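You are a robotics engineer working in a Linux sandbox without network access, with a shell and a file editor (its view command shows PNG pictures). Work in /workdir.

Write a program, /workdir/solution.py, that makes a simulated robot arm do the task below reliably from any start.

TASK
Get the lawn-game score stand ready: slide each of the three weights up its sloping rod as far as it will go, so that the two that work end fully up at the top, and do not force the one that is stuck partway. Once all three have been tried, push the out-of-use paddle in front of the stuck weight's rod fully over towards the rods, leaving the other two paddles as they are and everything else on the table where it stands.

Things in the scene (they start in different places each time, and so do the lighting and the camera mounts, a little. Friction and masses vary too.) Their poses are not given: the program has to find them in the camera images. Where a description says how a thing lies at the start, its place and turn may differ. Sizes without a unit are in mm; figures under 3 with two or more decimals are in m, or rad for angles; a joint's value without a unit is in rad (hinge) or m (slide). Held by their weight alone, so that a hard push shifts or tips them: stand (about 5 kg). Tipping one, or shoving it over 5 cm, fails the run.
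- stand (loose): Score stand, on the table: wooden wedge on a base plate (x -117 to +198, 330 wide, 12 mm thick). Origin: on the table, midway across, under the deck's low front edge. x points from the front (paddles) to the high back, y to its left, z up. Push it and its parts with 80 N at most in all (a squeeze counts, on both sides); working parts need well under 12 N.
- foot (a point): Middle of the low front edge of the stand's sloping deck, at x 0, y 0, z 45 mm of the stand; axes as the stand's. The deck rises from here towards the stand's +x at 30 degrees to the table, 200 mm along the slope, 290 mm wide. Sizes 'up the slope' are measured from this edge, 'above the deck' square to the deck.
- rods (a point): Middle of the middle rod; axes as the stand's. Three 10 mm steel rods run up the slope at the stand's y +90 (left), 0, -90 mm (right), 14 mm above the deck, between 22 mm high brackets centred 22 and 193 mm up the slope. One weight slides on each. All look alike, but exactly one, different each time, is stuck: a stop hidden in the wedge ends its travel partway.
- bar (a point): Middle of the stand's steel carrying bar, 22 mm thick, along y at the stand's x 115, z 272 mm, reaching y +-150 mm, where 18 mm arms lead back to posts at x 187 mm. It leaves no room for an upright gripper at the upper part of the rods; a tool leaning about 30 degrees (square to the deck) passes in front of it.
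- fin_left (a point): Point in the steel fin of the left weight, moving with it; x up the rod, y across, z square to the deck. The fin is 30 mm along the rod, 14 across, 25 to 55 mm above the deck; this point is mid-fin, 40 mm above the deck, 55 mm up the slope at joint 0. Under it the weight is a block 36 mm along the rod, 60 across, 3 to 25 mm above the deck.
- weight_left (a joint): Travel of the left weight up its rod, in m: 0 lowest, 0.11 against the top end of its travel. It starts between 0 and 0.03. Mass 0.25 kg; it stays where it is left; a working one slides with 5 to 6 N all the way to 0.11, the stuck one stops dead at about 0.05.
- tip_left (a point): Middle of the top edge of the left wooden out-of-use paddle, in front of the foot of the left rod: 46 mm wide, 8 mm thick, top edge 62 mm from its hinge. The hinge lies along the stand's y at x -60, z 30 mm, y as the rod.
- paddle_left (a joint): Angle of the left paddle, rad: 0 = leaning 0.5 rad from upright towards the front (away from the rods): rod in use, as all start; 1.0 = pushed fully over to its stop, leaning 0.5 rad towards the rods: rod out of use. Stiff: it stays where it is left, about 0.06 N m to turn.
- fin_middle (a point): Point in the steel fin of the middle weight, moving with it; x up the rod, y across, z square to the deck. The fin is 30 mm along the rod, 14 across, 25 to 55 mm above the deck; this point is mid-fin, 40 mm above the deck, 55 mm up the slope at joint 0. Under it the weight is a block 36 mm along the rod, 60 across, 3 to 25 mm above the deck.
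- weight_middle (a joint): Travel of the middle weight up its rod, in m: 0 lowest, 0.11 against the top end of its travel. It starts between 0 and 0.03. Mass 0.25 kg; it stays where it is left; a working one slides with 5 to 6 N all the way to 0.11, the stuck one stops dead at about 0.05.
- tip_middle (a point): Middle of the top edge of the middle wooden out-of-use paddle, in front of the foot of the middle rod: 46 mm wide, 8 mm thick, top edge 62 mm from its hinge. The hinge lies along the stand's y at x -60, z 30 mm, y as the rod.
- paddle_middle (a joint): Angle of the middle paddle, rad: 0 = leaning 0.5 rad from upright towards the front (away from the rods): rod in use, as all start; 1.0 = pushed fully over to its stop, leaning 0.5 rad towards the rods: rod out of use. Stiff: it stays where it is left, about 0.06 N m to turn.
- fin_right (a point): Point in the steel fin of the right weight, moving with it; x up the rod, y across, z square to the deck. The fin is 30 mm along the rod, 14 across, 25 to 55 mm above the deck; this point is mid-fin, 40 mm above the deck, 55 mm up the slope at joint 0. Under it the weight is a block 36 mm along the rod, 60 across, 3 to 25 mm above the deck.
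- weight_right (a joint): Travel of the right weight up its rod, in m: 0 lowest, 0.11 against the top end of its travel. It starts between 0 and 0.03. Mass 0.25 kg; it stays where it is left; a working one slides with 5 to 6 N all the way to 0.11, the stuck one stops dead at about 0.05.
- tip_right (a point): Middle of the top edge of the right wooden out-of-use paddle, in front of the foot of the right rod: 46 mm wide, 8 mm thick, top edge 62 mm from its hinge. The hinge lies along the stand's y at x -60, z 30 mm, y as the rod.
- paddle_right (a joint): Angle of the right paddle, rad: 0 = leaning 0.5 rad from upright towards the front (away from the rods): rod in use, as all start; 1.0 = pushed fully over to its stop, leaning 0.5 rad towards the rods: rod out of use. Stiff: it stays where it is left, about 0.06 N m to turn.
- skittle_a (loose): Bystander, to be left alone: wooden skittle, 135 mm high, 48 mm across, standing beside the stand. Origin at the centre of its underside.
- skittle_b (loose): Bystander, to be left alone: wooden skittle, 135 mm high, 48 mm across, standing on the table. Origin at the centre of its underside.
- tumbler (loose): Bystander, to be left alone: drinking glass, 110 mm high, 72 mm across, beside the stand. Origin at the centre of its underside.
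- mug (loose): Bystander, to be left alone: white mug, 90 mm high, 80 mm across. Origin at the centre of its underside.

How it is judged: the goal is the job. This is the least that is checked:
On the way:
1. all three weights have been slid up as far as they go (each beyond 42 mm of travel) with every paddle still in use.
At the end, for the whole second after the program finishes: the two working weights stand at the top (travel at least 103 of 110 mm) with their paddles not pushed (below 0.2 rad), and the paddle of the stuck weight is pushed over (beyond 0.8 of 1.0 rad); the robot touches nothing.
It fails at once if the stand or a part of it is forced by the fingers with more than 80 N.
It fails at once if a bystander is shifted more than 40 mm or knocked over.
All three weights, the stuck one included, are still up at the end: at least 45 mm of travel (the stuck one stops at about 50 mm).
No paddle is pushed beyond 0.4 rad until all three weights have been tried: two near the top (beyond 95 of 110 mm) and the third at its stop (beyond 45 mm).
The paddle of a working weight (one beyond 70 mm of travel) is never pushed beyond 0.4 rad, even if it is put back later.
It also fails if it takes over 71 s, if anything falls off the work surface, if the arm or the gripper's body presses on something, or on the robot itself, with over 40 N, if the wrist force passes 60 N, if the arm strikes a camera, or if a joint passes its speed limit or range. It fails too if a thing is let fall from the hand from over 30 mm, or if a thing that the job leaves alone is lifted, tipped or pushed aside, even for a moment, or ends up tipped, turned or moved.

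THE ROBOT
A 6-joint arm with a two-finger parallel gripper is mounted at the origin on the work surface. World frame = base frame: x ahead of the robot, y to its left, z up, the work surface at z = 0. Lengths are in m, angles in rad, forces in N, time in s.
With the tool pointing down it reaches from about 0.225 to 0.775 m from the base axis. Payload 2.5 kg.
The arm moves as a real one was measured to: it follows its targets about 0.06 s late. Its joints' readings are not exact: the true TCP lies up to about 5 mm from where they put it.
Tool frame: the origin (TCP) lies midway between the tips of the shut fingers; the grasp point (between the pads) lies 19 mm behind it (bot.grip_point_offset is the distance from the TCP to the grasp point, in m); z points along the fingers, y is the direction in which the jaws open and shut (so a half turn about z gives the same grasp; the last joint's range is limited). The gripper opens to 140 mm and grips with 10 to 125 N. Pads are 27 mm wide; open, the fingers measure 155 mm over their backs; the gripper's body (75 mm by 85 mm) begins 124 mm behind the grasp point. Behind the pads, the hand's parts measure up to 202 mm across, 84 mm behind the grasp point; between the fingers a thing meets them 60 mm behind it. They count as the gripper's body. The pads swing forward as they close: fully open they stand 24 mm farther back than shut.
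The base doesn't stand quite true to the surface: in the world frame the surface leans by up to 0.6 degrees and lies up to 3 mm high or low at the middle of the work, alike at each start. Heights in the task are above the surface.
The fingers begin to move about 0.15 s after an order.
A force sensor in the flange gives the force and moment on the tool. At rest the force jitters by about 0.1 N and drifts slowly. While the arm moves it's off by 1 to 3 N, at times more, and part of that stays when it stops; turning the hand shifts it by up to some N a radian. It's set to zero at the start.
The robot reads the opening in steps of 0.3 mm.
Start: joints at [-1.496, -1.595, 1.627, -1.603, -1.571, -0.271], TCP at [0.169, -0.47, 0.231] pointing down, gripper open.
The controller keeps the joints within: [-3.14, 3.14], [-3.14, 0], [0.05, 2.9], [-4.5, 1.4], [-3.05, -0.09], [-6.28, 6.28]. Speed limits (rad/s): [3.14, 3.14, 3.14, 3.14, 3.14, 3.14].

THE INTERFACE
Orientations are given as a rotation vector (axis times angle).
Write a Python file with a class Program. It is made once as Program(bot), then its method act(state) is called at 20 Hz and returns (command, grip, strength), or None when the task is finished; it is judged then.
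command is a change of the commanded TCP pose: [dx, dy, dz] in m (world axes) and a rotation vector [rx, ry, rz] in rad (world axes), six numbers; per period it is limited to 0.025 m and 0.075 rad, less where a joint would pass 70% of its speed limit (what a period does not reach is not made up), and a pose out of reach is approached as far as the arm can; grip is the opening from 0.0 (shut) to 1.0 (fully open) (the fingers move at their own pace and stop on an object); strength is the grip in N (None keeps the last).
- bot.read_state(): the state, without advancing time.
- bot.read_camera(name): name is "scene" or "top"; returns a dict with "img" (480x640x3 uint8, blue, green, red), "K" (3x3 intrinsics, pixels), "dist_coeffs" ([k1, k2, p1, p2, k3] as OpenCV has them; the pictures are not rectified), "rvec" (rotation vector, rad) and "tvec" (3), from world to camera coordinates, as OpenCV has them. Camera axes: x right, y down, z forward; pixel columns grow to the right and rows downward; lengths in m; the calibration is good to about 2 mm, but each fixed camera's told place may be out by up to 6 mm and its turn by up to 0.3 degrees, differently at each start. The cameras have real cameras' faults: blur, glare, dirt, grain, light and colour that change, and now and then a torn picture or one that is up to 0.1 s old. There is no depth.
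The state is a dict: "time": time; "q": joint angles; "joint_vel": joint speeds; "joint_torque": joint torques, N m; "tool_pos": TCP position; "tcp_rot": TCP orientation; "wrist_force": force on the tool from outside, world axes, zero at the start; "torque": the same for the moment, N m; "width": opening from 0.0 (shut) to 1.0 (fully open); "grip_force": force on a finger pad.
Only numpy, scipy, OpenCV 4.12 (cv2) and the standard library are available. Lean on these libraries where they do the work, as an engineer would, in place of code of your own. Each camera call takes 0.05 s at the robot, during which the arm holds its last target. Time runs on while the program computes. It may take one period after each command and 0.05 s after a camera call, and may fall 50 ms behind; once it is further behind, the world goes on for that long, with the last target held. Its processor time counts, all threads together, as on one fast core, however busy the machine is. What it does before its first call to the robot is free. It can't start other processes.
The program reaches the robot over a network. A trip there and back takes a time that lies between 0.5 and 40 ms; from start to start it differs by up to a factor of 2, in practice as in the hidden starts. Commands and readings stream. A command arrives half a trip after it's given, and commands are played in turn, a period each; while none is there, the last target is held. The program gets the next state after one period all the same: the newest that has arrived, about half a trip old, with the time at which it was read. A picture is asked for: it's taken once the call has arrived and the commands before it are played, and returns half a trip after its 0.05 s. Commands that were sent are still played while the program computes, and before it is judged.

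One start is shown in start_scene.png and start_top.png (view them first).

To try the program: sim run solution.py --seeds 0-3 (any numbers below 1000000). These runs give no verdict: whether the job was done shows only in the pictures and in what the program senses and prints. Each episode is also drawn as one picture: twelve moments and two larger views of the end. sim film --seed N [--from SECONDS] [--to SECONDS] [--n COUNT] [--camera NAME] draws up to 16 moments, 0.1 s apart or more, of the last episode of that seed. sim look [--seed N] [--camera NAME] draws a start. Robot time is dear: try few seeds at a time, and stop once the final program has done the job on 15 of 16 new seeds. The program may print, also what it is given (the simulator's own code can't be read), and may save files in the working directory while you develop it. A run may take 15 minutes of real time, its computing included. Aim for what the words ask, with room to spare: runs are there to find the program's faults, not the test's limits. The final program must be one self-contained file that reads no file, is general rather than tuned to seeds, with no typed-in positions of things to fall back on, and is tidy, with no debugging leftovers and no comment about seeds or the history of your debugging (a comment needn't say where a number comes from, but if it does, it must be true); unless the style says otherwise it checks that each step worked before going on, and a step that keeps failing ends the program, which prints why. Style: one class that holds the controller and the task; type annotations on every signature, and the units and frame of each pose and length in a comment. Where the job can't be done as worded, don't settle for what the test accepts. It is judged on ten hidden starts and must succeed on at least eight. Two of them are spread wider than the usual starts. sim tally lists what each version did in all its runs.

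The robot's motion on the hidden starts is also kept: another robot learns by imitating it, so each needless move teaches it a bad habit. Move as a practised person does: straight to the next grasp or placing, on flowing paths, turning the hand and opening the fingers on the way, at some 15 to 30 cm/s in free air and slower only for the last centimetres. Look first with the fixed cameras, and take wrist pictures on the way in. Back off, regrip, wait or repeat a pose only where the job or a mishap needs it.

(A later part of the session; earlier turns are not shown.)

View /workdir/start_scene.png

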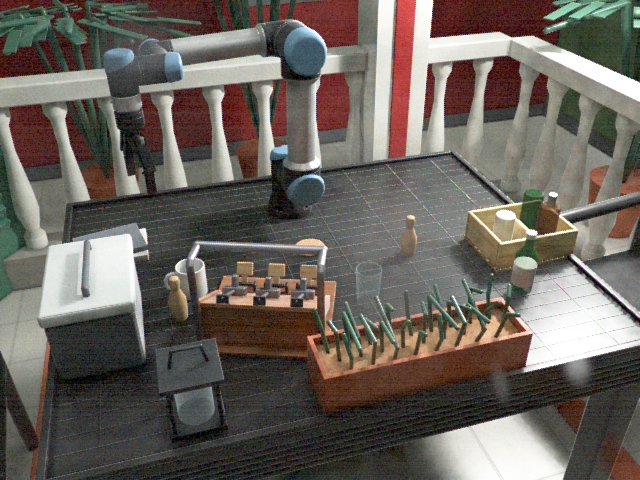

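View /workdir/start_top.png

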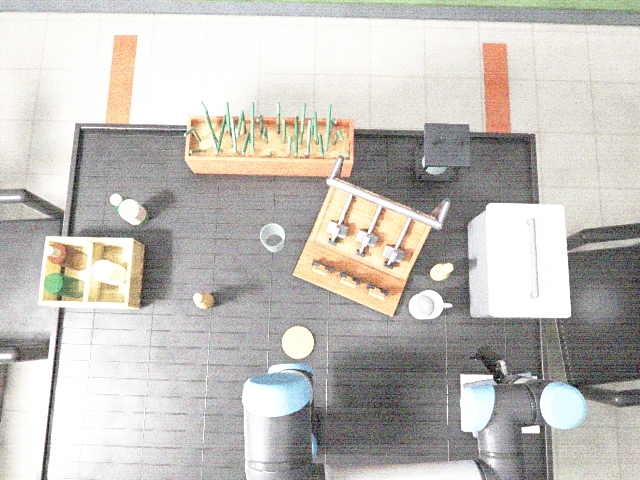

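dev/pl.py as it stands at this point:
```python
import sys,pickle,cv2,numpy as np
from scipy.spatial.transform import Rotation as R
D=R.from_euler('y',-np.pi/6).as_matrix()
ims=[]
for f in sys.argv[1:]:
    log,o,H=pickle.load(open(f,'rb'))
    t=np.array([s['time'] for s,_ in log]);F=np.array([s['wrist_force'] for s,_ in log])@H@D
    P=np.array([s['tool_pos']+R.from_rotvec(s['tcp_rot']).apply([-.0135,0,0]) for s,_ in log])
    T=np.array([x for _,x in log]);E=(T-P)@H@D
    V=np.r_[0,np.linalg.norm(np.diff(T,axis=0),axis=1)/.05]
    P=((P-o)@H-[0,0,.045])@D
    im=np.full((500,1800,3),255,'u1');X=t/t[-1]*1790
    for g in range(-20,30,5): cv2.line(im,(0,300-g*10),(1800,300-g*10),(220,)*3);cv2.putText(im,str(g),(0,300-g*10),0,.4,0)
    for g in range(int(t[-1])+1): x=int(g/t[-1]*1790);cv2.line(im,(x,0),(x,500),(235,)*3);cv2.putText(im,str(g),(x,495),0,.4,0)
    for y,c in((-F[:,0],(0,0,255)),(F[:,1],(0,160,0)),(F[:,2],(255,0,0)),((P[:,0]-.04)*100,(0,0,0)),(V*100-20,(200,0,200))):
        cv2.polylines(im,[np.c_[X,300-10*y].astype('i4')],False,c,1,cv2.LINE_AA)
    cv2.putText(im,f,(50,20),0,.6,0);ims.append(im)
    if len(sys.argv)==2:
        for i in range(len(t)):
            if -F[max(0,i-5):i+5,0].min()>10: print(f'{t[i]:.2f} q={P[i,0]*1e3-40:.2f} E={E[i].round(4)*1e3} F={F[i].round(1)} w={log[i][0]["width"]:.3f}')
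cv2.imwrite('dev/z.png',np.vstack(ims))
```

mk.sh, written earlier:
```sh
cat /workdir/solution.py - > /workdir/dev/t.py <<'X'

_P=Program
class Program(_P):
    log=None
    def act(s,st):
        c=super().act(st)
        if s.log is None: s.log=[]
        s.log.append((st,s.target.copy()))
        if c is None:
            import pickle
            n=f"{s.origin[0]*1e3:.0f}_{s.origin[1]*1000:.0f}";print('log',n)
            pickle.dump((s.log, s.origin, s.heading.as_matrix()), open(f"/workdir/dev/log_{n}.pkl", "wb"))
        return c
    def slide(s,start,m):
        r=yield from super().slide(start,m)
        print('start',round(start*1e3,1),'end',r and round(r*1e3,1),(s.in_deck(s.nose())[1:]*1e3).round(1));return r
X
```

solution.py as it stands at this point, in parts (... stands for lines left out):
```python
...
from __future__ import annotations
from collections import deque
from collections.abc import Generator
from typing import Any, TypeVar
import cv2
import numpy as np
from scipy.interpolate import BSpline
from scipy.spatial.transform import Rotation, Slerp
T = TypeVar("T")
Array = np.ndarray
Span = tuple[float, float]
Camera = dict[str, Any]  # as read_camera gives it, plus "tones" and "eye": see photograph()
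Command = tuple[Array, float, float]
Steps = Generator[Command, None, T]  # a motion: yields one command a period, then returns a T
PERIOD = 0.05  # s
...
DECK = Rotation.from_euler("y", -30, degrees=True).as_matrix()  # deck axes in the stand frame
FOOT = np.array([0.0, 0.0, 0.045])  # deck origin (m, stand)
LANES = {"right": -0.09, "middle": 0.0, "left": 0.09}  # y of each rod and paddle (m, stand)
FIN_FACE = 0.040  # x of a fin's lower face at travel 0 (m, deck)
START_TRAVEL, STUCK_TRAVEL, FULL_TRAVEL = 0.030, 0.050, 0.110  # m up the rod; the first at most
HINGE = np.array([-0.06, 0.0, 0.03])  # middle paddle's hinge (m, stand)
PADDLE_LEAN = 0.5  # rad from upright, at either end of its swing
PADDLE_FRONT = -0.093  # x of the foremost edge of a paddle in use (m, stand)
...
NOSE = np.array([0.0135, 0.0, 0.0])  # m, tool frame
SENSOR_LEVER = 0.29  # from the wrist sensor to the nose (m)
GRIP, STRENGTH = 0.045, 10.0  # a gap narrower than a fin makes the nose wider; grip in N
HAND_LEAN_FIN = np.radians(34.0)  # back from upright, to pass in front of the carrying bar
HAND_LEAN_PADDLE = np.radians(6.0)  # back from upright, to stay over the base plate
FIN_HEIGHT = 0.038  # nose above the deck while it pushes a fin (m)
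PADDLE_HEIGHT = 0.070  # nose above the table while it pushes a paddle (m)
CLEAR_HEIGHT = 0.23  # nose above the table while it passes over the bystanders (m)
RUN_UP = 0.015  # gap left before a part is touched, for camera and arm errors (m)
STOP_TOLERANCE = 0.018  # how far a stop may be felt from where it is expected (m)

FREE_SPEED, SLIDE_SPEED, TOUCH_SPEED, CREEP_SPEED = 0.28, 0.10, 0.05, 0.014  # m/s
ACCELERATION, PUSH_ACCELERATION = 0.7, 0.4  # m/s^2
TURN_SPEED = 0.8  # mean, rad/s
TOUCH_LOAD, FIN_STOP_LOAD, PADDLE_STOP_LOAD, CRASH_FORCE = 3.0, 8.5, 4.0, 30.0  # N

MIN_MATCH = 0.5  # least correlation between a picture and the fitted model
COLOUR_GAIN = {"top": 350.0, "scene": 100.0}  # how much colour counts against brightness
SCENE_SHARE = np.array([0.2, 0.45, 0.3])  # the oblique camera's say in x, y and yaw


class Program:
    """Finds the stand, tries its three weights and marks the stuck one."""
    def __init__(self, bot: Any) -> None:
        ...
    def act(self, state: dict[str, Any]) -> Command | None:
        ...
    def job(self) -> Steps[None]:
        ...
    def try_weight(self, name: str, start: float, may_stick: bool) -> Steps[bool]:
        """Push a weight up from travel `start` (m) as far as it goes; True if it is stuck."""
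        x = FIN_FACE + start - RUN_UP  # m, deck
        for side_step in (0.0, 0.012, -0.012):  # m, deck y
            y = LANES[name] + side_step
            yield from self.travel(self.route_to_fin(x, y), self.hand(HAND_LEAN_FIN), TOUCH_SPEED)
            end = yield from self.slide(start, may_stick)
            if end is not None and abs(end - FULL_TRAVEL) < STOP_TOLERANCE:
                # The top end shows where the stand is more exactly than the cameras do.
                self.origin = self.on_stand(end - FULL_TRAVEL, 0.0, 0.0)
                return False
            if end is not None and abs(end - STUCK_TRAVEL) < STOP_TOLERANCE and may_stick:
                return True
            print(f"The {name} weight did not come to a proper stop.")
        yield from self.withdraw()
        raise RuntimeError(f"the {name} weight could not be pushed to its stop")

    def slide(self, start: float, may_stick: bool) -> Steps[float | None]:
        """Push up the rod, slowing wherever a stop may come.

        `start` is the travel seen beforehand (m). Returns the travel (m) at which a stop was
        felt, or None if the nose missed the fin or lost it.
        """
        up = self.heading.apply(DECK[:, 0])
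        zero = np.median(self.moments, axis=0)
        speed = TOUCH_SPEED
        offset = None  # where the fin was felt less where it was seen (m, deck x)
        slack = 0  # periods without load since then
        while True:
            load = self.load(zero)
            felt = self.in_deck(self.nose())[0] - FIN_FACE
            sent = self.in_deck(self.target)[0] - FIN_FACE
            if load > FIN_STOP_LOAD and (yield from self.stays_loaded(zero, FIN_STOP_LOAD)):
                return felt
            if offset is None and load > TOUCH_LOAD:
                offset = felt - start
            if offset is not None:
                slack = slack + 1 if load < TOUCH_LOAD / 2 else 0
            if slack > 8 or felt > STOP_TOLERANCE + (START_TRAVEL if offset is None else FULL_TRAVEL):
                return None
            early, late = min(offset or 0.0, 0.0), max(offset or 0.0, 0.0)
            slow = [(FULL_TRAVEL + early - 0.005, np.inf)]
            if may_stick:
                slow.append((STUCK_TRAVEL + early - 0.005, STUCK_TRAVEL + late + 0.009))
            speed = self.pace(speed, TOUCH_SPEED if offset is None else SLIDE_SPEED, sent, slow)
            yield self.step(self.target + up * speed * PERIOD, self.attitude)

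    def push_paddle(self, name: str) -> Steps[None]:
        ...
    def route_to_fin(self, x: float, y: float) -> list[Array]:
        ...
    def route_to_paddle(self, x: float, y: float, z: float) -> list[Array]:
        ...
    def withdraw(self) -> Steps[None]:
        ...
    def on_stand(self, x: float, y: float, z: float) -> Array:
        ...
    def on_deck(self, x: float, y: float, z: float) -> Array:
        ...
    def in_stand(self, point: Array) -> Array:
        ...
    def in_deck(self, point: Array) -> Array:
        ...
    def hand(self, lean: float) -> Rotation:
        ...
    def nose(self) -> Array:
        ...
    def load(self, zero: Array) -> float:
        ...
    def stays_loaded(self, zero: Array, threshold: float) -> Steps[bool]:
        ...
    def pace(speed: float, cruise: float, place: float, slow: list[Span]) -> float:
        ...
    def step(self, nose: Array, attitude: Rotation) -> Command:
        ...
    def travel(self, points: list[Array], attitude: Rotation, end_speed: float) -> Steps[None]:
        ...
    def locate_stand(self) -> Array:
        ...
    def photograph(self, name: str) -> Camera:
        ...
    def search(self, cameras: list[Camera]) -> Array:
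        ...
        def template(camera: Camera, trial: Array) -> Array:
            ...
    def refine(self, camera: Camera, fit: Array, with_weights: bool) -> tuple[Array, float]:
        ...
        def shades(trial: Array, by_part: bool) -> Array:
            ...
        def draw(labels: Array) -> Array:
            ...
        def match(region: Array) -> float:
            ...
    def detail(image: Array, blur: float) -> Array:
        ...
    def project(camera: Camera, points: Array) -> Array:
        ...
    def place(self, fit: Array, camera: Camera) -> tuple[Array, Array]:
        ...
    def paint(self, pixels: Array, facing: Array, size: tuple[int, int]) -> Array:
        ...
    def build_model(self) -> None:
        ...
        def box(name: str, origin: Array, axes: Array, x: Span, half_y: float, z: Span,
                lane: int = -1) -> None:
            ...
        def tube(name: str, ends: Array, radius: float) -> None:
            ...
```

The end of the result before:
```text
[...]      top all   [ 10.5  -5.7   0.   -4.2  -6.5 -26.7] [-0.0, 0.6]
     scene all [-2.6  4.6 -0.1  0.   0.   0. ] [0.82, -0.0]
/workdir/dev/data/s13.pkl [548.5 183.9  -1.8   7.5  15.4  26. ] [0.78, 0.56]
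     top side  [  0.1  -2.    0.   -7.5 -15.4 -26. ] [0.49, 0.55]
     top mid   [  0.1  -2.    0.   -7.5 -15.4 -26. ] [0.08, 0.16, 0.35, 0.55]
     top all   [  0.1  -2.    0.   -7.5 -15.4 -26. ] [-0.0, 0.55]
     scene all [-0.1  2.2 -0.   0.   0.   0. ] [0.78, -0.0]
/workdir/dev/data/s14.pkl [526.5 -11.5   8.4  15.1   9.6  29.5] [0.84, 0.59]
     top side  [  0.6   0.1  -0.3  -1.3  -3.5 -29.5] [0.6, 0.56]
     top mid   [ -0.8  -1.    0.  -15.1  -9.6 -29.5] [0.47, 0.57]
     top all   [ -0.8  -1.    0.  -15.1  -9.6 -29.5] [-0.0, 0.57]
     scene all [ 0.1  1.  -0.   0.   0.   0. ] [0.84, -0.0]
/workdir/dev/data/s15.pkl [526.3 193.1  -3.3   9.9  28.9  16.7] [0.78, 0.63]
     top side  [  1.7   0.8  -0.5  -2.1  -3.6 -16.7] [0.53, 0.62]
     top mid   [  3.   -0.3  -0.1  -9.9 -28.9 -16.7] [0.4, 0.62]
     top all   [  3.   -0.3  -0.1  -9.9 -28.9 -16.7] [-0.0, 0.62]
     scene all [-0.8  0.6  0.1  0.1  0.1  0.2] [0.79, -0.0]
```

```bash
cd /workdir; python3 - <<'E'
s=open('solution.py').read()
def rep(a,b):
    global s
    assert s.count(a)==1,a
    s=s.replace(a,b)
rep("MIN_MATCH = 0.5 ","MIN_MATCH = 0.45 ")
rep('''        x = FIN_FACE + start - RUN_UP  # m, deck
        for side_step in (0.0, 0.012, -0.012):  # m, deck y
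            y = LANES[name] + side_step
''','''        for side_step in (0.0, 0.012, -0.012):  # m, deck y
            x, y = FIN_FACE + start - RUN_UP, LANES[name] + side_step  # m, deck
''')
rep("end = yield from self.slide(start, may_stick)","end, stopped = yield from self.slide(start, may_stick)")
rep("if end is not None and abs(end - FULL","if stopped and abs(end - FULL")
rep("if end is not None and abs(end - STUCK","if stopped and abs(end - STUCK")
rep('''weight did not come to a proper stop.")
''','''weight did not come to a proper stop.")
            start = end
''')
rep("-> Steps[float | None]:","-> Steps[tuple[float, bool]]:")
rep('''Returns the travel (m) at which a stop was
        felt, or None if the nose missed the fin or lost it.''','''Returns the travel (m) the weight was left at,
        and whether a stop was felt there; none is if the nose missed the fin or lost it.''')
rep('''        slack = 0  # periods without load since then
''','''        reached = max(start, START_TRAVEL)  # the fin cannot be farther up than this (m of travel)
''')
a=s.index("                return felt\n");b=s.index("            early, late")
s=s[:a]+'''                return felt, True
            if load > TOUCH_LOAD:
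                offset = felt - start if offset is None else offset
                reached = felt
            if felt > min(reached, FULL_TRAVEL) + STOP_TOLERANCE:
                return (start if offset is None else reached), False
'''+s[b:]
open('solution.py','w').write(s)
E
sed -i "s/r and round(r\*1e3,1)/round(r[0]*1e3,1),r[1]/" dev/mk.sh; sh dev/mk.sh; rm dev/log_*
cat dev/t.py - > dev/t_inj.py <<'E'
    def locate_stand(s):
        r=super().locate_stand(); s.origin=s.on_stand(0,-0.024,0); return r
E
sim run dev/t_inj.py --seeds 4; sim run dev/t.py --seeds 8,15 || sim run dev/t.py --seeds 15
```

```text
seed 4: ran (25.39 s, 0.42 s of it while the program computed)
  peaks (forces smoothed over 0.04 s; joint_speed as a share of its limit): {'wrist_N': 13.55, 'joint_speed': 0.42}
  printed:
    start 19.2 end 19.2 False [-90.  38.]
    The right weight did not come to a proper stop.
    start 19.2 end 116.1 True [-77.9  37.5]
    start 5.8 end 5.8 False [-0. 38.]
    The middle weight did not come to a proper stop.
    start 5.8 end 111.1 True [12.3 37.7]
    start 28.4 end 28.4 False [90. 38.]
    The left weight did not come to a proper stop.
    start 28.4 end 52.8 True [102.2  37.5]
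    Done: the left weight is stuck and its paddle is over.
    log 520_-73
seed 4 drawn, picture: /workdir/pics/film_21_4.png
1 run
seed 8: ran (17.76 s, 0.46 s of it while the program computed)
  peaks (forces smoothed over 0.04 s; joint_speed as a share of its limit): {'wrist_N': 16.33, 'joint_speed': 0.32}
  printed:
    start 19.4 end 107.0 True [-89.9  37.7]
    start 17.6 end 52.2 True [ 0.1 37.7]
    start 17.7 end 110.8 True [90.3 37.9]
    Done: the middle weight is stuck and its paddle is over.
    log 544_168
seed 15: ran (18.17 s, 0.43 s of it while the program computed)
  peaks (forces smoothed over 0.04 s; joint_speed as a share of its limit): {'wrist_N': 13.02, 'joint_speed': 0.33}
  printed:
    start 10.0 end 112.0 True [-89.9  37.4]
    start 29.0 end 53.0 True [ 0.1 37.6]
    start 16.8 end 112.8 True [90.2 37.4]
    Done: the middle weight is stuck and its paddle is over.
    log 531_193
seed 8 drawn, picture: /workdir/pics/film_23_8.png
seed 15 drawn, picture: /workdir/pics/film_23_15.png
2 run
```

View /workdir/pics/film_23_15.png

```bash
cd /workdir; python3 dev/pl.py dev/log_544_168.pkl dev/log_531_193.pkl; awk 'length>105' solution.py; sed -n 60,175p solution.py
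```

View /workdir/dev/z.png

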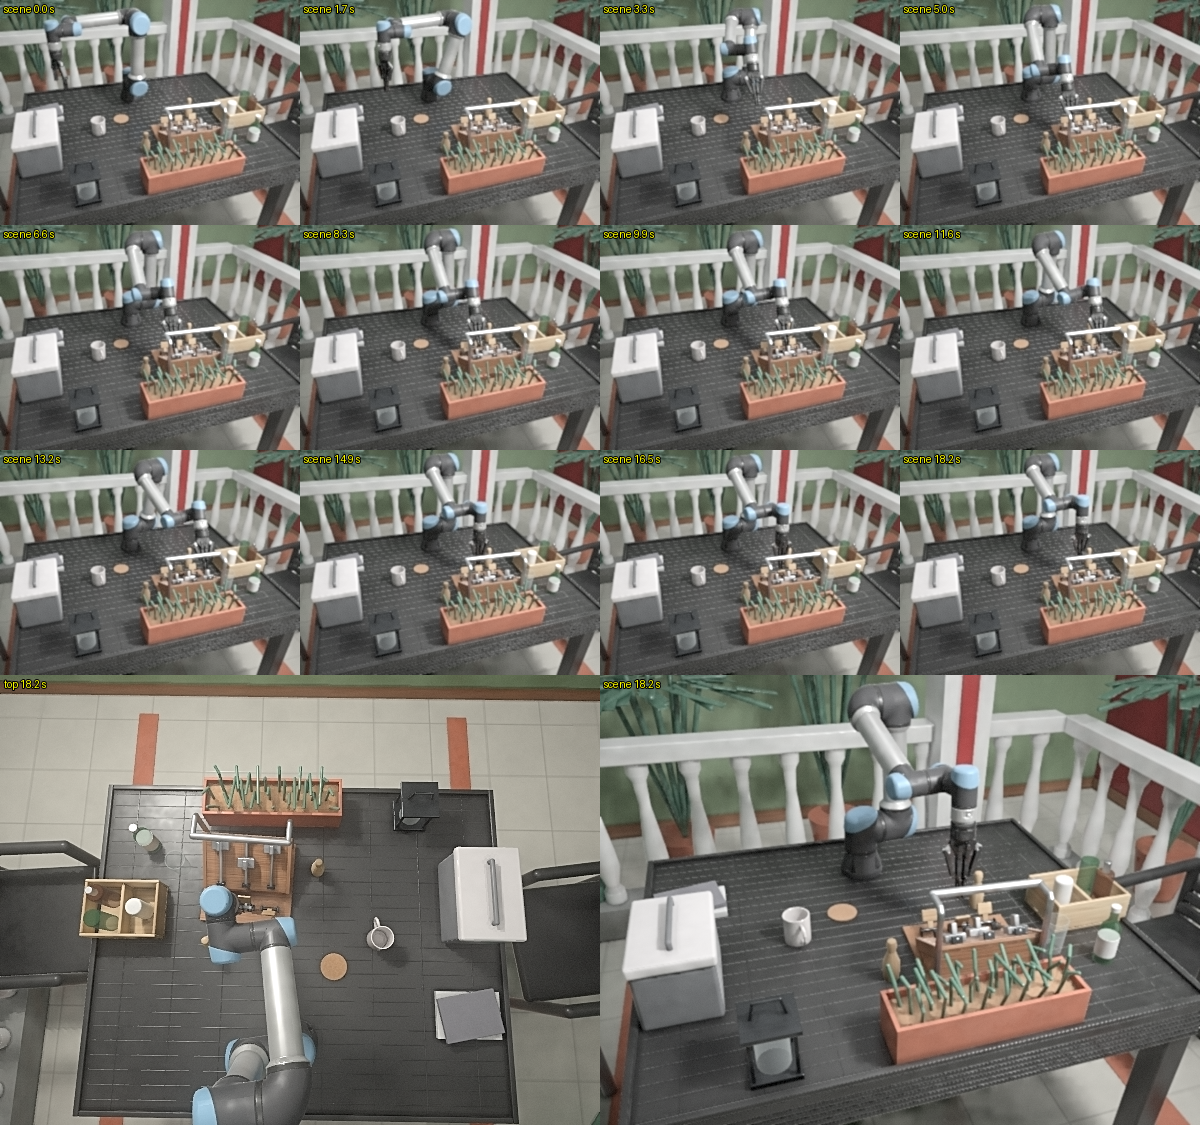

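```text
MIN_MATCH = 0.45  # least correlation between a picture and the fitted model
COLOUR_GAIN = {"top": 350.0, "scene": 100.0}  # how much colour counts against brightness
SCENE_SHARE = np.array([0.2, 0.45, 0.3])  # the oblique camera's say in x, y and yaw


class Program:
    """Finds the stand, tries its three weights and marks the stuck one."""

    def __init__(self, bot: Any) -> None:
        self.bot = bot
        self.build_model()
        self.state: dict[str, Any] = {}
        self.moments: deque[Array] = deque(maxlen=5)  # latest wrist moments (N m, world)
        self.target = np.zeros(3)  # commanded nose position (m, world)
        self.attitude = Rotation.identity()  # commanded tool orientation (world)
        self.origin = np.zeros(3)  # stand origin (m, world)
        self.heading = Rotation.identity()  # stand orientation (world)
        self.script = self.job()

    def act(self, state: dict[str, Any]) -> Command | None:
        self.state = state
        self.moments.append(state["torque"])
        try:
            return next(self.script, None)
        except RuntimeError as reason:
            print(f"Stopped: {reason}")
            return None

    # ---- The task ----

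    def job(self) -> Steps[None]:
        self.attitude = Rotation.from_rotvec(self.state["tcp_rot"])
        self.target = self.nose()
        starts = self.locate_stand()
        stuck = None
        for name, start in zip(LANES, starts):
            if (yield from self.try_weight(name, start, may_stick=stuck is None)):
                stuck = name
        if stuck is None:
            raise RuntimeError("all three weights reached the top, so no paddle was pushed")
        yield from self.push_paddle(stuck)
        print(f"Done: the {stuck} weight is stuck and its paddle is over.")

    def try_weight(self, name: str, start: float, may_stick: bool) -> Steps[bool]:
        """Push a weight up from travel `start` (m) as far as it goes; True if it is stuck."""
        for side_step in (0.0, 0.012, -0.012):  # m, deck y
            x, y = FIN_FACE + start - RUN_UP, LANES[name] + side_step  # m, deck
            yield from self.travel(self.route_to_fin(x, y), self.hand(HAND_LEAN_FIN), TOUCH_SPEED)
            end, stopped = yield from self.slide(start, may_stick)
            if stopped and abs(end - FULL_TRAVEL) < STOP_TOLERANCE:
                # The top end shows where the stand is more exactly than the cameras do.
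                self.origin = self.on_stand(end - FULL_TRAVEL, 0.0, 0.0)
                return False
            if stopped and abs(end - STUCK_TRAVEL) < STOP_TOLERANCE and may_stick:
                return True
            print(f"The {name} weight did not come to a proper stop.")
            start = end
        yield from self.withdraw()
        raise RuntimeError(f"the {name} weight could not be pushed to its stop")

    def slide(self, start: float, may_stick: bool) -> Steps[tuple[float, bool]]:
        """Push up the rod, slowing wherever a stop may come.

        `start` is the travel seen beforehand (m). Returns the travel (m) the weight was left at,
        and whether a stop was felt there; none is if the nose missed the fin or lost it.
        """
        up = self.heading.apply(DECK[:, 0])
        zero = np.median(self.moments, axis=0)
        speed = TOUCH_SPEED
        offset = None  # where the fin was felt less where it was seen (m, deck x)
        reached = max(start, START_TRAVEL)  # the fin cannot be farther up than this (m of travel)
        while True:
            load = self.load(zero)
            felt = self.in_deck(self.nose())[0] - FIN_FACE
            sent = self.in_deck(self.target)[0] - FIN_FACE
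            if load > FIN_STOP_LOAD and (yield from self.stays_loaded(zero, FIN_STOP_LOAD)):
                return felt, True
            if load > TOUCH_LOAD:
                offset = felt - start if offset is None else offset
                reached = felt
            if felt > min(reached, FULL_TRAVEL) + STOP_TOLERANCE:
                return (start if offset is None else reached), False
            early, late = min(offset or 0.0, 0.0), max(offset or 0.0, 0.0)
            slow = [(FULL_TRAVEL + early - 0.005, np.inf)]
            if may_stick:
                slow.append((STUCK_TRAVEL + early - 0.005, STUCK_TRAVEL + late + 0.009))
            speed = self.pace(speed, TOUCH_SPEED if offset is None else SLIDE_SPEED, sent, slow)
            yield self.step(self.target + up * speed * PERIOD, self.attitude)

    def push_paddle(self, name: str) -> Steps[None]:
        """Push a paddle over until its stop is felt, then take the hand away."""
        forward = self.heading.apply([1.0, 0.0, 0.0])
        for z in (PADDLE_HEIGHT, PADDLE_HEIGHT - 0.008):  # m, stand
            route = self.route_to_paddle(PADDLE_FRONT - RUN_UP, LANES[name], z)
            yield from self.travel(route, self.hand(HAND_LEAN_PADDLE), TOUCH_SPEED)
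            # x of the paddle's 8 mm board at its stop, at the height of the nose (m, stand)
            stop = HINGE[0] + (z - HINGE[2]) * np.tan(PADDLE_LEAN) - 0.004 / np.cos(PADDLE_LEAN)
            zero = np.median(self.moments, axis=0)
            speed = TOUCH_SPEED
            while (sent := self.in_stand(self.target)[0]) < stop + STOP_TOLERANCE:
                if self.load(zero) > PADDLE_STOP_LOAD:
                    if (yield from self.stays_loaded(zero, PADDLE_STOP_LOAD)):
                        break
                speed = self.pace(speed, SLIDE_SPEED, sent, [(stop - 0.007, np.inf)])
                yield self.step(self.target + forward * speed * PERIOD, self.attitude)
            yield from self.withdraw()
            if abs(sent - stop) < STOP_TOLERANCE:
                return
            print(f"The {name} paddle did not come to a proper stop.")
        raise RuntimeError(f"the {name} paddle could not be pushed to its stop")

    def route_to_fin(self, x: float, y: float) -> list[Array]:
        """Control points (m, world) that end heading up the slope at `x`, `y` (m, deck)."""
        entry = [self.on_deck(x - 0.016, y, FIN_HEIGHT), self.on_deck(x, y, FIN_HEIGHT)]
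        _, here, height = self.in_deck(self.target)
        if height > 2 * FIN_HEIGHT:
```

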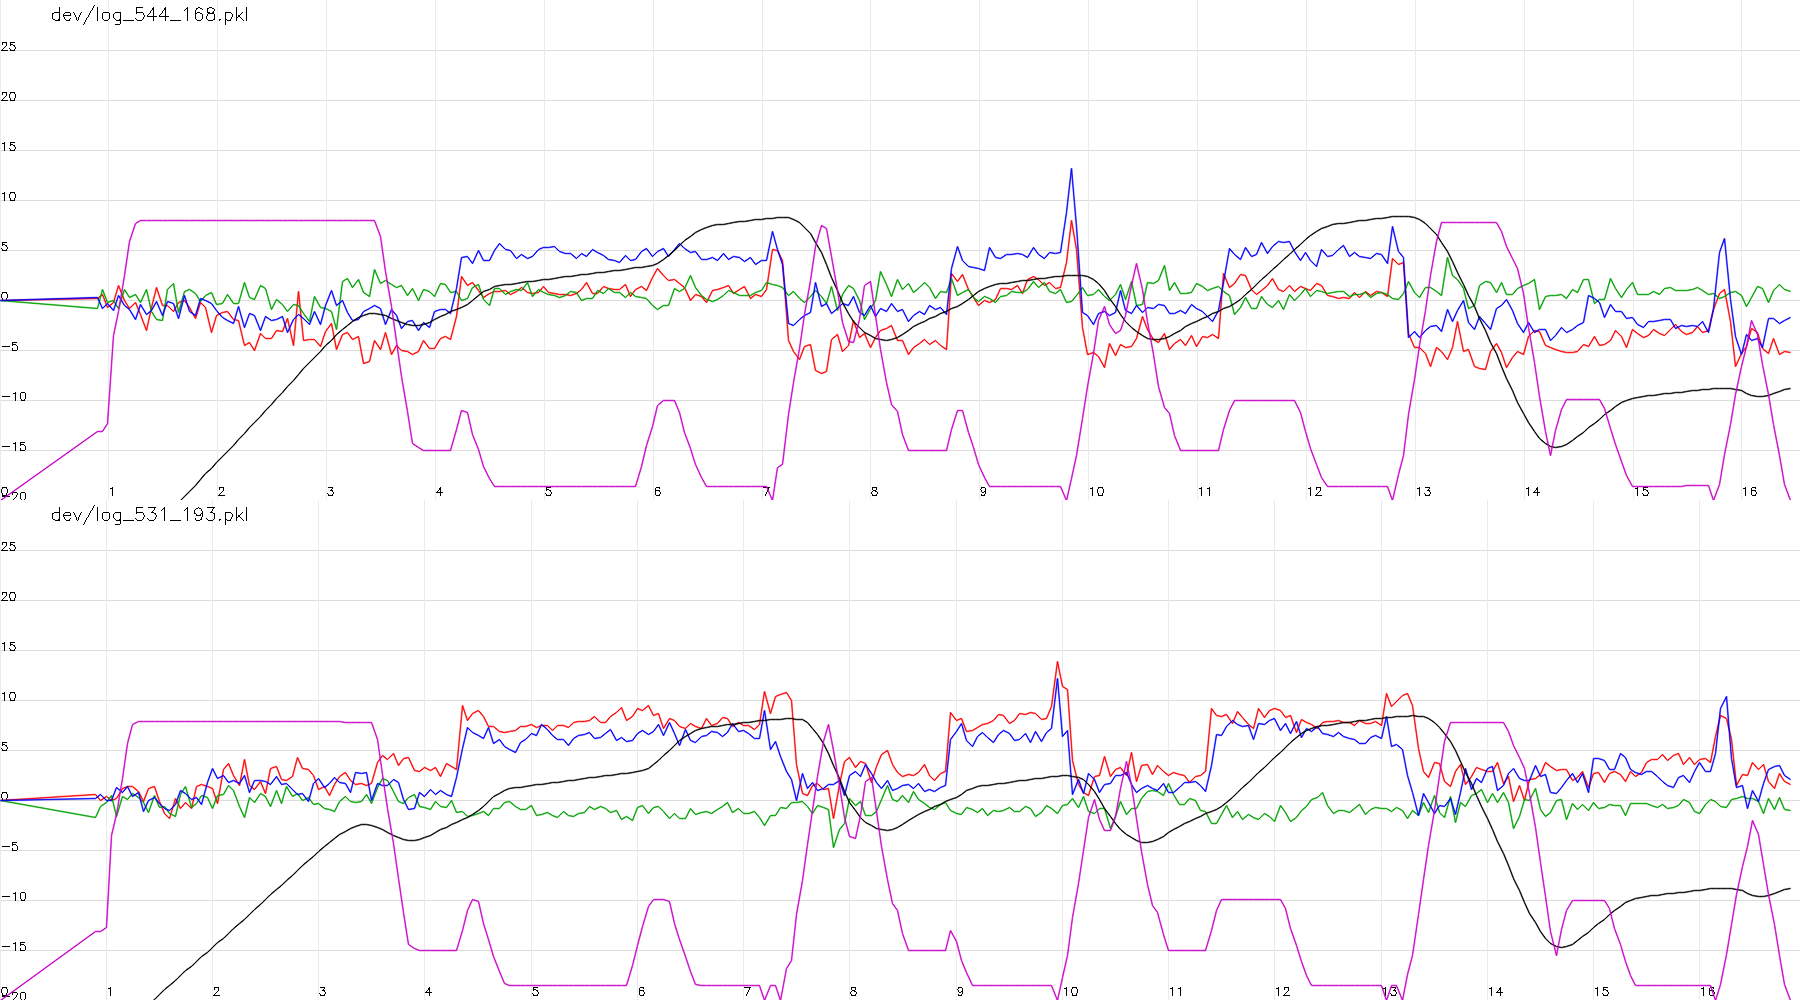

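```bash
cd /workdir; cat > dev/ld.py <<'E'
import pickle,numpy as np,sys
from scipy.spatial.transform import Rotation as R
np.set_printoptions(precision=2,suppress=True,linewidth=200)
D=R.from_euler('y',-np.pi/6).as_matrix()
log,o,H=pickle.load(open(sys.argv[1],'rb'))
for a,b in eval(sys.argv[2]):
    for s,T in log:
        if a<s['time']<b:
            P=s['tool_pos']+R.from_rotvec(s['tcp_rot']).apply([.0135,0,0])
            g=lambda P:(((P-o)@H-[0,0,.045])@D-[.04,0,0])*1e3
            print(round(s['time'],2),g(P),g(T)[0].round(2),s['wrist_force']@H@D,s['torque']@H@D/.29,round(s['width'],3))
    print()
E
python3 dev/ld.py dev/log_531_193.pkl "[(3.6,4.5),(7.0,7.65),(9.8,10.2),(12.9,13.5),(14.5,16.4)]"
```

```text
3.65 [ -5.48 -99.22  86.65] -11.68 [-4.09  1.94  1.46] [0.51 3.32 0.23] 0.045
3.7 [ -8.4  -95.62  75.39] -13.11 [-4.6   0.84  2.05] [0.47 3.4  0.18] 0.045
3.75 [-10.91 -93.17  65.53] -13.67 [-3.49 -0.11  1.71] [0.42 3.54 0.11] 0.045
3.8 [-12.75 -91.61  57.19] -13.15 [-4.17 -0.31  0.08] [0.35 3.59 0.13] 0.045
3.85 [-13.67 -90.68  50.46] -11.62 [-4.28  0.21 -0.93] [0.21 3.64 0.14] 0.045
3.9 [-13.76 -90.21  45.33] -9.17 [-2.93  0.59 -0.86] [0.13 3.76 0.09] 0.045
3.95 [-12.78 -90.02  42.05] -6.67 [-2.89 -0.6   0.7 ] [0.13 3.64 0.19] 0.045
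4.0 [-10.77 -90.    40.53] -4.17 [-3.22 -0.73  0.39] [0.1  3.4  0.12] 0.045
4.05 [ -8.19 -90.    40.18] -1.67 [-2.95 -0.94  1.03] [0.11 3.32 0.13] 0.045
4.1 [ -5.5  -90.    40.25] 0.83 [-3.25 -0.11  0.58] [0.05 3.31 0.18] 0.045
4.15 [ -2.9  -90.    40.33] 3.33 [-2.38 -0.67  0.98] [0.05 3.3  0.14] 0.045
4.2 [ -0.34 -89.99  40.39] 5.83 [-3.63 -0.71  0.57] [0.13 3.32 0.1 ] 0.045
4.25 [  2.17 -90.    40.41] 8.33 [-3.31 -0.08  0.34] [0.04 3.26 0.21] 0.045
4.3 [  4.68 -90.    40.42] 10.83 [-3.03 -1.29  2.28] [0.17 3.29 0.1 ] 0.045
4.35 [  6.96 -90.    40.33] 14.33 [-9.45 -1.1   5.19] [-0.33  9.59  0.08] 0.045
4.4 [  9.12 -90.    40.21] 18.83 [-7.97 -1.69  7.29] [-0.54  9.53 -0.08] 0.045
4.45 [ 12.15 -89.99  40.2 ] 23.83 [-8.65 -1.55  6.78] [-0.68  9.69 -0.09] 0.045

7.05 [104.86 -90.03  40.3 ] 107.07 [-7.41 -1.35  6.65] [-0.92  9.01 -0.08] 0.045
7.1 [105.57 -90.04  40.3 ] 107.77 [-7.03 -1.18  6.11] [-0.92  9.02 -0.1 ] 0.045
7.15 [106.28 -90.02  40.3 ] 108.47 [-7.59 -1.76  6.12] [-0.88  8.96 -0.12] 0.045
7.2 [106.91 -90.04  40.28] 108.47 [-10.85  -2.54   8.91] [-1.17 12.85 -0.22] 0.045
7.25 [107.34 -89.98  40.17] 109.17 [-8.68 -1.6   5.04] [-0.24 11.28 -0.1 ] 0.045
7.3 [107.52 -89.95  40.06] 109.87 [-10.36  -1.52   5.84] [-0.34 11.93 -0.08] 0.045
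7.35 [107.81 -89.94  39.98] 109.87 [-10.53  -0.7    4.32] [-0.05 12.57 -0.  ] 0.045
7.4 [108.25 -89.88  39.85] 108.33 [-10.77  -0.84   2.9 ] [ 0.42 13.04  0.01] 0.045
7.45 [108.44 -89.85  39.78] 106.36 [-9.9  -0.29  2.06] [ 0.55 12.08  0.09] 0.045
7.5 [107.92 -89.87  39.98] 102.14 [-3.56 -0.24 -0.1 ] [0.37 4.64 0.13] 0.045
7.55 [106.97 -89.97  40.58] 96.18 [-0.69 -0.16  2.68] [0.07 2.65 0.09] 0.045
7.6 [103.99 -89.99  41.12] 88.48 [-0.45 -0.64  1.16] [0.04 2.76 0.07] 0.045

9.85 [49.47  0.08 39.27] 51.76 [-8.11 -0.56  6.77] [-0.59  9.12  0.04] 0.045
9.9 [50.15  0.08 39.27] 52.46 [-9.39 -0.88  7.13] [-0.74 10.23 -0.03] 0.045
9.95 [50.53  0.09 39.16] 52.46 [-13.89  -1.38  12.17] [-1.48 15.12 -0.16] 0.045
10.0 [50.97  0.11 39.07] 51.39 [-11.35  -0.58   6.34] [-0.59 13.46 -0.07] 0.045
10.05 [51.16  0.13 39.  ] 49.21 [-11.   -0.5   7. ] [-0.5  13.3  -0.05] 0.045
10.1 [50.79  0.15 39.21] 45.21 [-4.    0.14  0.59] [0.55 6.13 0.16] 0.045
10.15 [49.79  0.06 39.85] 39.58 [-1.58 -0.73  2.05] [0.01 2.6  0.17] 0.045

12.95 [108.21  90.23  39.39] 110.45 [-7.81 -0.78  6.4 ] [-0.18  8.9   0.05] 0.045
13.0 [108.91  90.23  39.39] 111.15 [-7.47 -0.84  6.19] [-0.19  8.98  0.05] 0.045
13.05 [109.41  90.24  39.32] 111.15 [-10.64  -0.81   8.37] [-0.86 12.2  -0.1 ] 0.045
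13.1 [109.88  90.21  39.18] 111.85 [-9.33 -1.19  5.35] [-0.48 11.84 -0.08] 0.045
13.15 [110.1   90.17  39.07] 112.55 [-9.85 -0.75  5.58] [-0.54 11.98 -0.04] 0.045
13.2 [110.38  90.17  38.98] 112.55 [-10.49  -1.07   5.  ] [-0.67 12.85 -0.15] 0.045
13.25 [110.82  90.16  38.85] 111.71 [-10.61  -1.89   2.48] [-0.55 13.17 -0.11] 0.045
13.3 [110.99  90.12  38.76] 110.22 [-9.47 -1.08  0.75] [-0.18 12.17 -0.08] 0.045
13.35 [110.64  90.11  39.25] 107.29 [-5.18 -1.51 -1.57] [0.56 6.1  0.08] 0.045
13.4 [110.1   89.97  40.85] 103.05 [-2.86 -0.28  0.62] [0.12 2.92 0.1 ] 0.045
13.45 [108.07  89.78  43.45] 97.44 [-2.23 -1.28 -0.26] [0.13 3.06 0.08] 0.045

14.55 [-113.69    1.84   94.32] -122.21 [-3.7  -1.65  2.53] [-0.02  0.66  0.21] 0.045
14.6 [-118.55    0.81   88.35] -122.33 [-3.36 -1.21  0.8 ] [-0.05  0.75  0.15] 0.045
14.65 [-121.45    0.25   83.16] -121.03 [-2.93 -0.03  0.62] [0.02 0.63 0.09] 0.045
14.7 [-122.48    0.     79.14] -118.0 [-3.01  0.    1.28] [0.06 0.53 0.12] 0.045
14.75 [-121.89   -0.07   76.52] -114.1 [-3.06 -1.95  1.96] [0.16 0.63 0.08] 0.045
14.8 [-119.6    -0.04   74.63] -109.77 [-1.94 -0.37  2.65] [0.13 0.65 0.04] 0.045
14.85 [-115.98    0.01   72.63] -105.44 [-2.24 -1.    1.74] [0.07 0.56 0.06] 0.045
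14.9 [-111.77    0.03   70.31] -101.11 [-2.86 -0.44  2.62] [0.11 0.23 0.08] 0.045
14.95 [-107.43    0.02   67.83] -96.78 [-1.29 -1.    0.79] [0.11 0.38 0.05] 0.045
15.0 [-103.24    0.05   65.36] -92.45 [-2.66 -0.24  4.12] [0.13 2.87 0.1 ] 0.045
15.05 [-98.91   0.05  62.85] -88.12 [-2.79 -0.81  4.13] [0.09 2.38 0.08] 0.045
15.1 [-94.56   0.05  60.35] -83.79 [-1.8  -0.79  3.91] [0.09 2.06 0.14] 0.045
15.15 [-90.21   0.04  57.84] -79.82 [-2.7  -0.47  3.03] [0.04 1.89 0.14] 0.045
15.2 [-85.89   0.03  55.34] -76.73 [-2.83 -0.59  3.04] [-0.07  2.42  0.08] 0.045
15.25 [-81.83   0.03  52.98] -74.33 [-2.6  -0.58  4.67] [0.06 2.22 0.04] 0.045
15.3 [-78.29   0.02  50.97] -72.67 [-1.84 -1.56  4.25] [0.06 1.76 0.08] 0.045
15.35 [-75.61   0.    49.36] -71.59 [-2.87 -0.39  3.06] [0.13 1.98 0.09] 0.045
15.4 [-73.75  -0.02  48.15] -70.99 [-2.34 -0.3   2.76] [0.16 2.23 0.04] 0.045
15.45 [-72.46  -0.02  47.38] -70.38 [-2.73 -0.3   2.59] [0.14 2.26 0.07] 0.045
15.5 [-71.64  -0.02  46.86] -69.78 [-3.75 -0.3   2.83] [0.12 2.2  0.12] 0.045
15.55 [-71.03  -0.02  46.49] -69.17 [-4.09 -0.53  2.84] [0.13 2.27 0.1 ] 0.045
15.6 [-70.42  -0.01  46.15] -68.56 [-4.07 -0.74  2.35] [0.1  2.33 0.03] 0.045
15.65 [-69.82  -0.01  45.81] -67.96 [-4.51 -0.49  1.9 ] [0.09 2.39 0.06] 0.045
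15.7 [-69.2    0.    45.47] -67.35 [-3.93 -0.89  1.43] [0.06 2.37 0.09] 0.045
15.75 [-68.6    0.    45.13] -66.74 [-4.48 -0.73  1.23] [0.08 2.36 0.1 ] 0.045
15.8 [-67.98   0.    44.78] -66.14 [-4.62 -0.55  2.29] [0.09 2.39 0.08] 0.045
15.85 [-67.37   0.01  44.43] -65.53 [-3.52  0.05  2.49] [0.05 2.33 0.1 ] 0.045
15.9 [-66.76   0.01  44.08] -64.93 [-4.3  -0.3   1.74] [0.05 2.3  0.12] 0.045
15.95 [-66.14   0.01  43.73] -64.32 [-3.53 -1.19  2.84] [0.1  2.21 0.06] 0.045
16.0 [-65.53   0.01  43.39] -63.71 [-4.07 -1.38  3.78] [0.16 2.19 0.05] 0.045
16.05 [-64.92   0.01  43.04] -63.11 [-4.16 -0.42  2.82] [0.1  2.26 0.09] 0.045
16.1 [-64.32   0.01  42.69] -62.5 [-3.78  0.06  2.87] [0.08 2.21 0.13] 0.045
16.15 [-63.86   0.01  42.34] -62.5 [-6.38 -0.13  4.68] [-0.02  5.66  0.19] 0.045
16.2 [-63.64   0.03  42.05] -63.06 [-8.43 -0.69  9.17] [-0.39  9.98  0.33] 0.045
16.25 [-63.63   0.04  41.96] -64.66 [-8.11 -0.7  10.31] [-0.59 10.83  0.43] 0.045
16.3 [-63.85   0.09  42.26] -67.01 [-6.03  0.09  4.1 ] [-0.06  5.78  0.2 ] 0.045
16.35 [-64.52  -0.01  43.27] -69.59 [-1.42  0.14  1.26] [ 0.11 -0.31  0.13] 0.045
```

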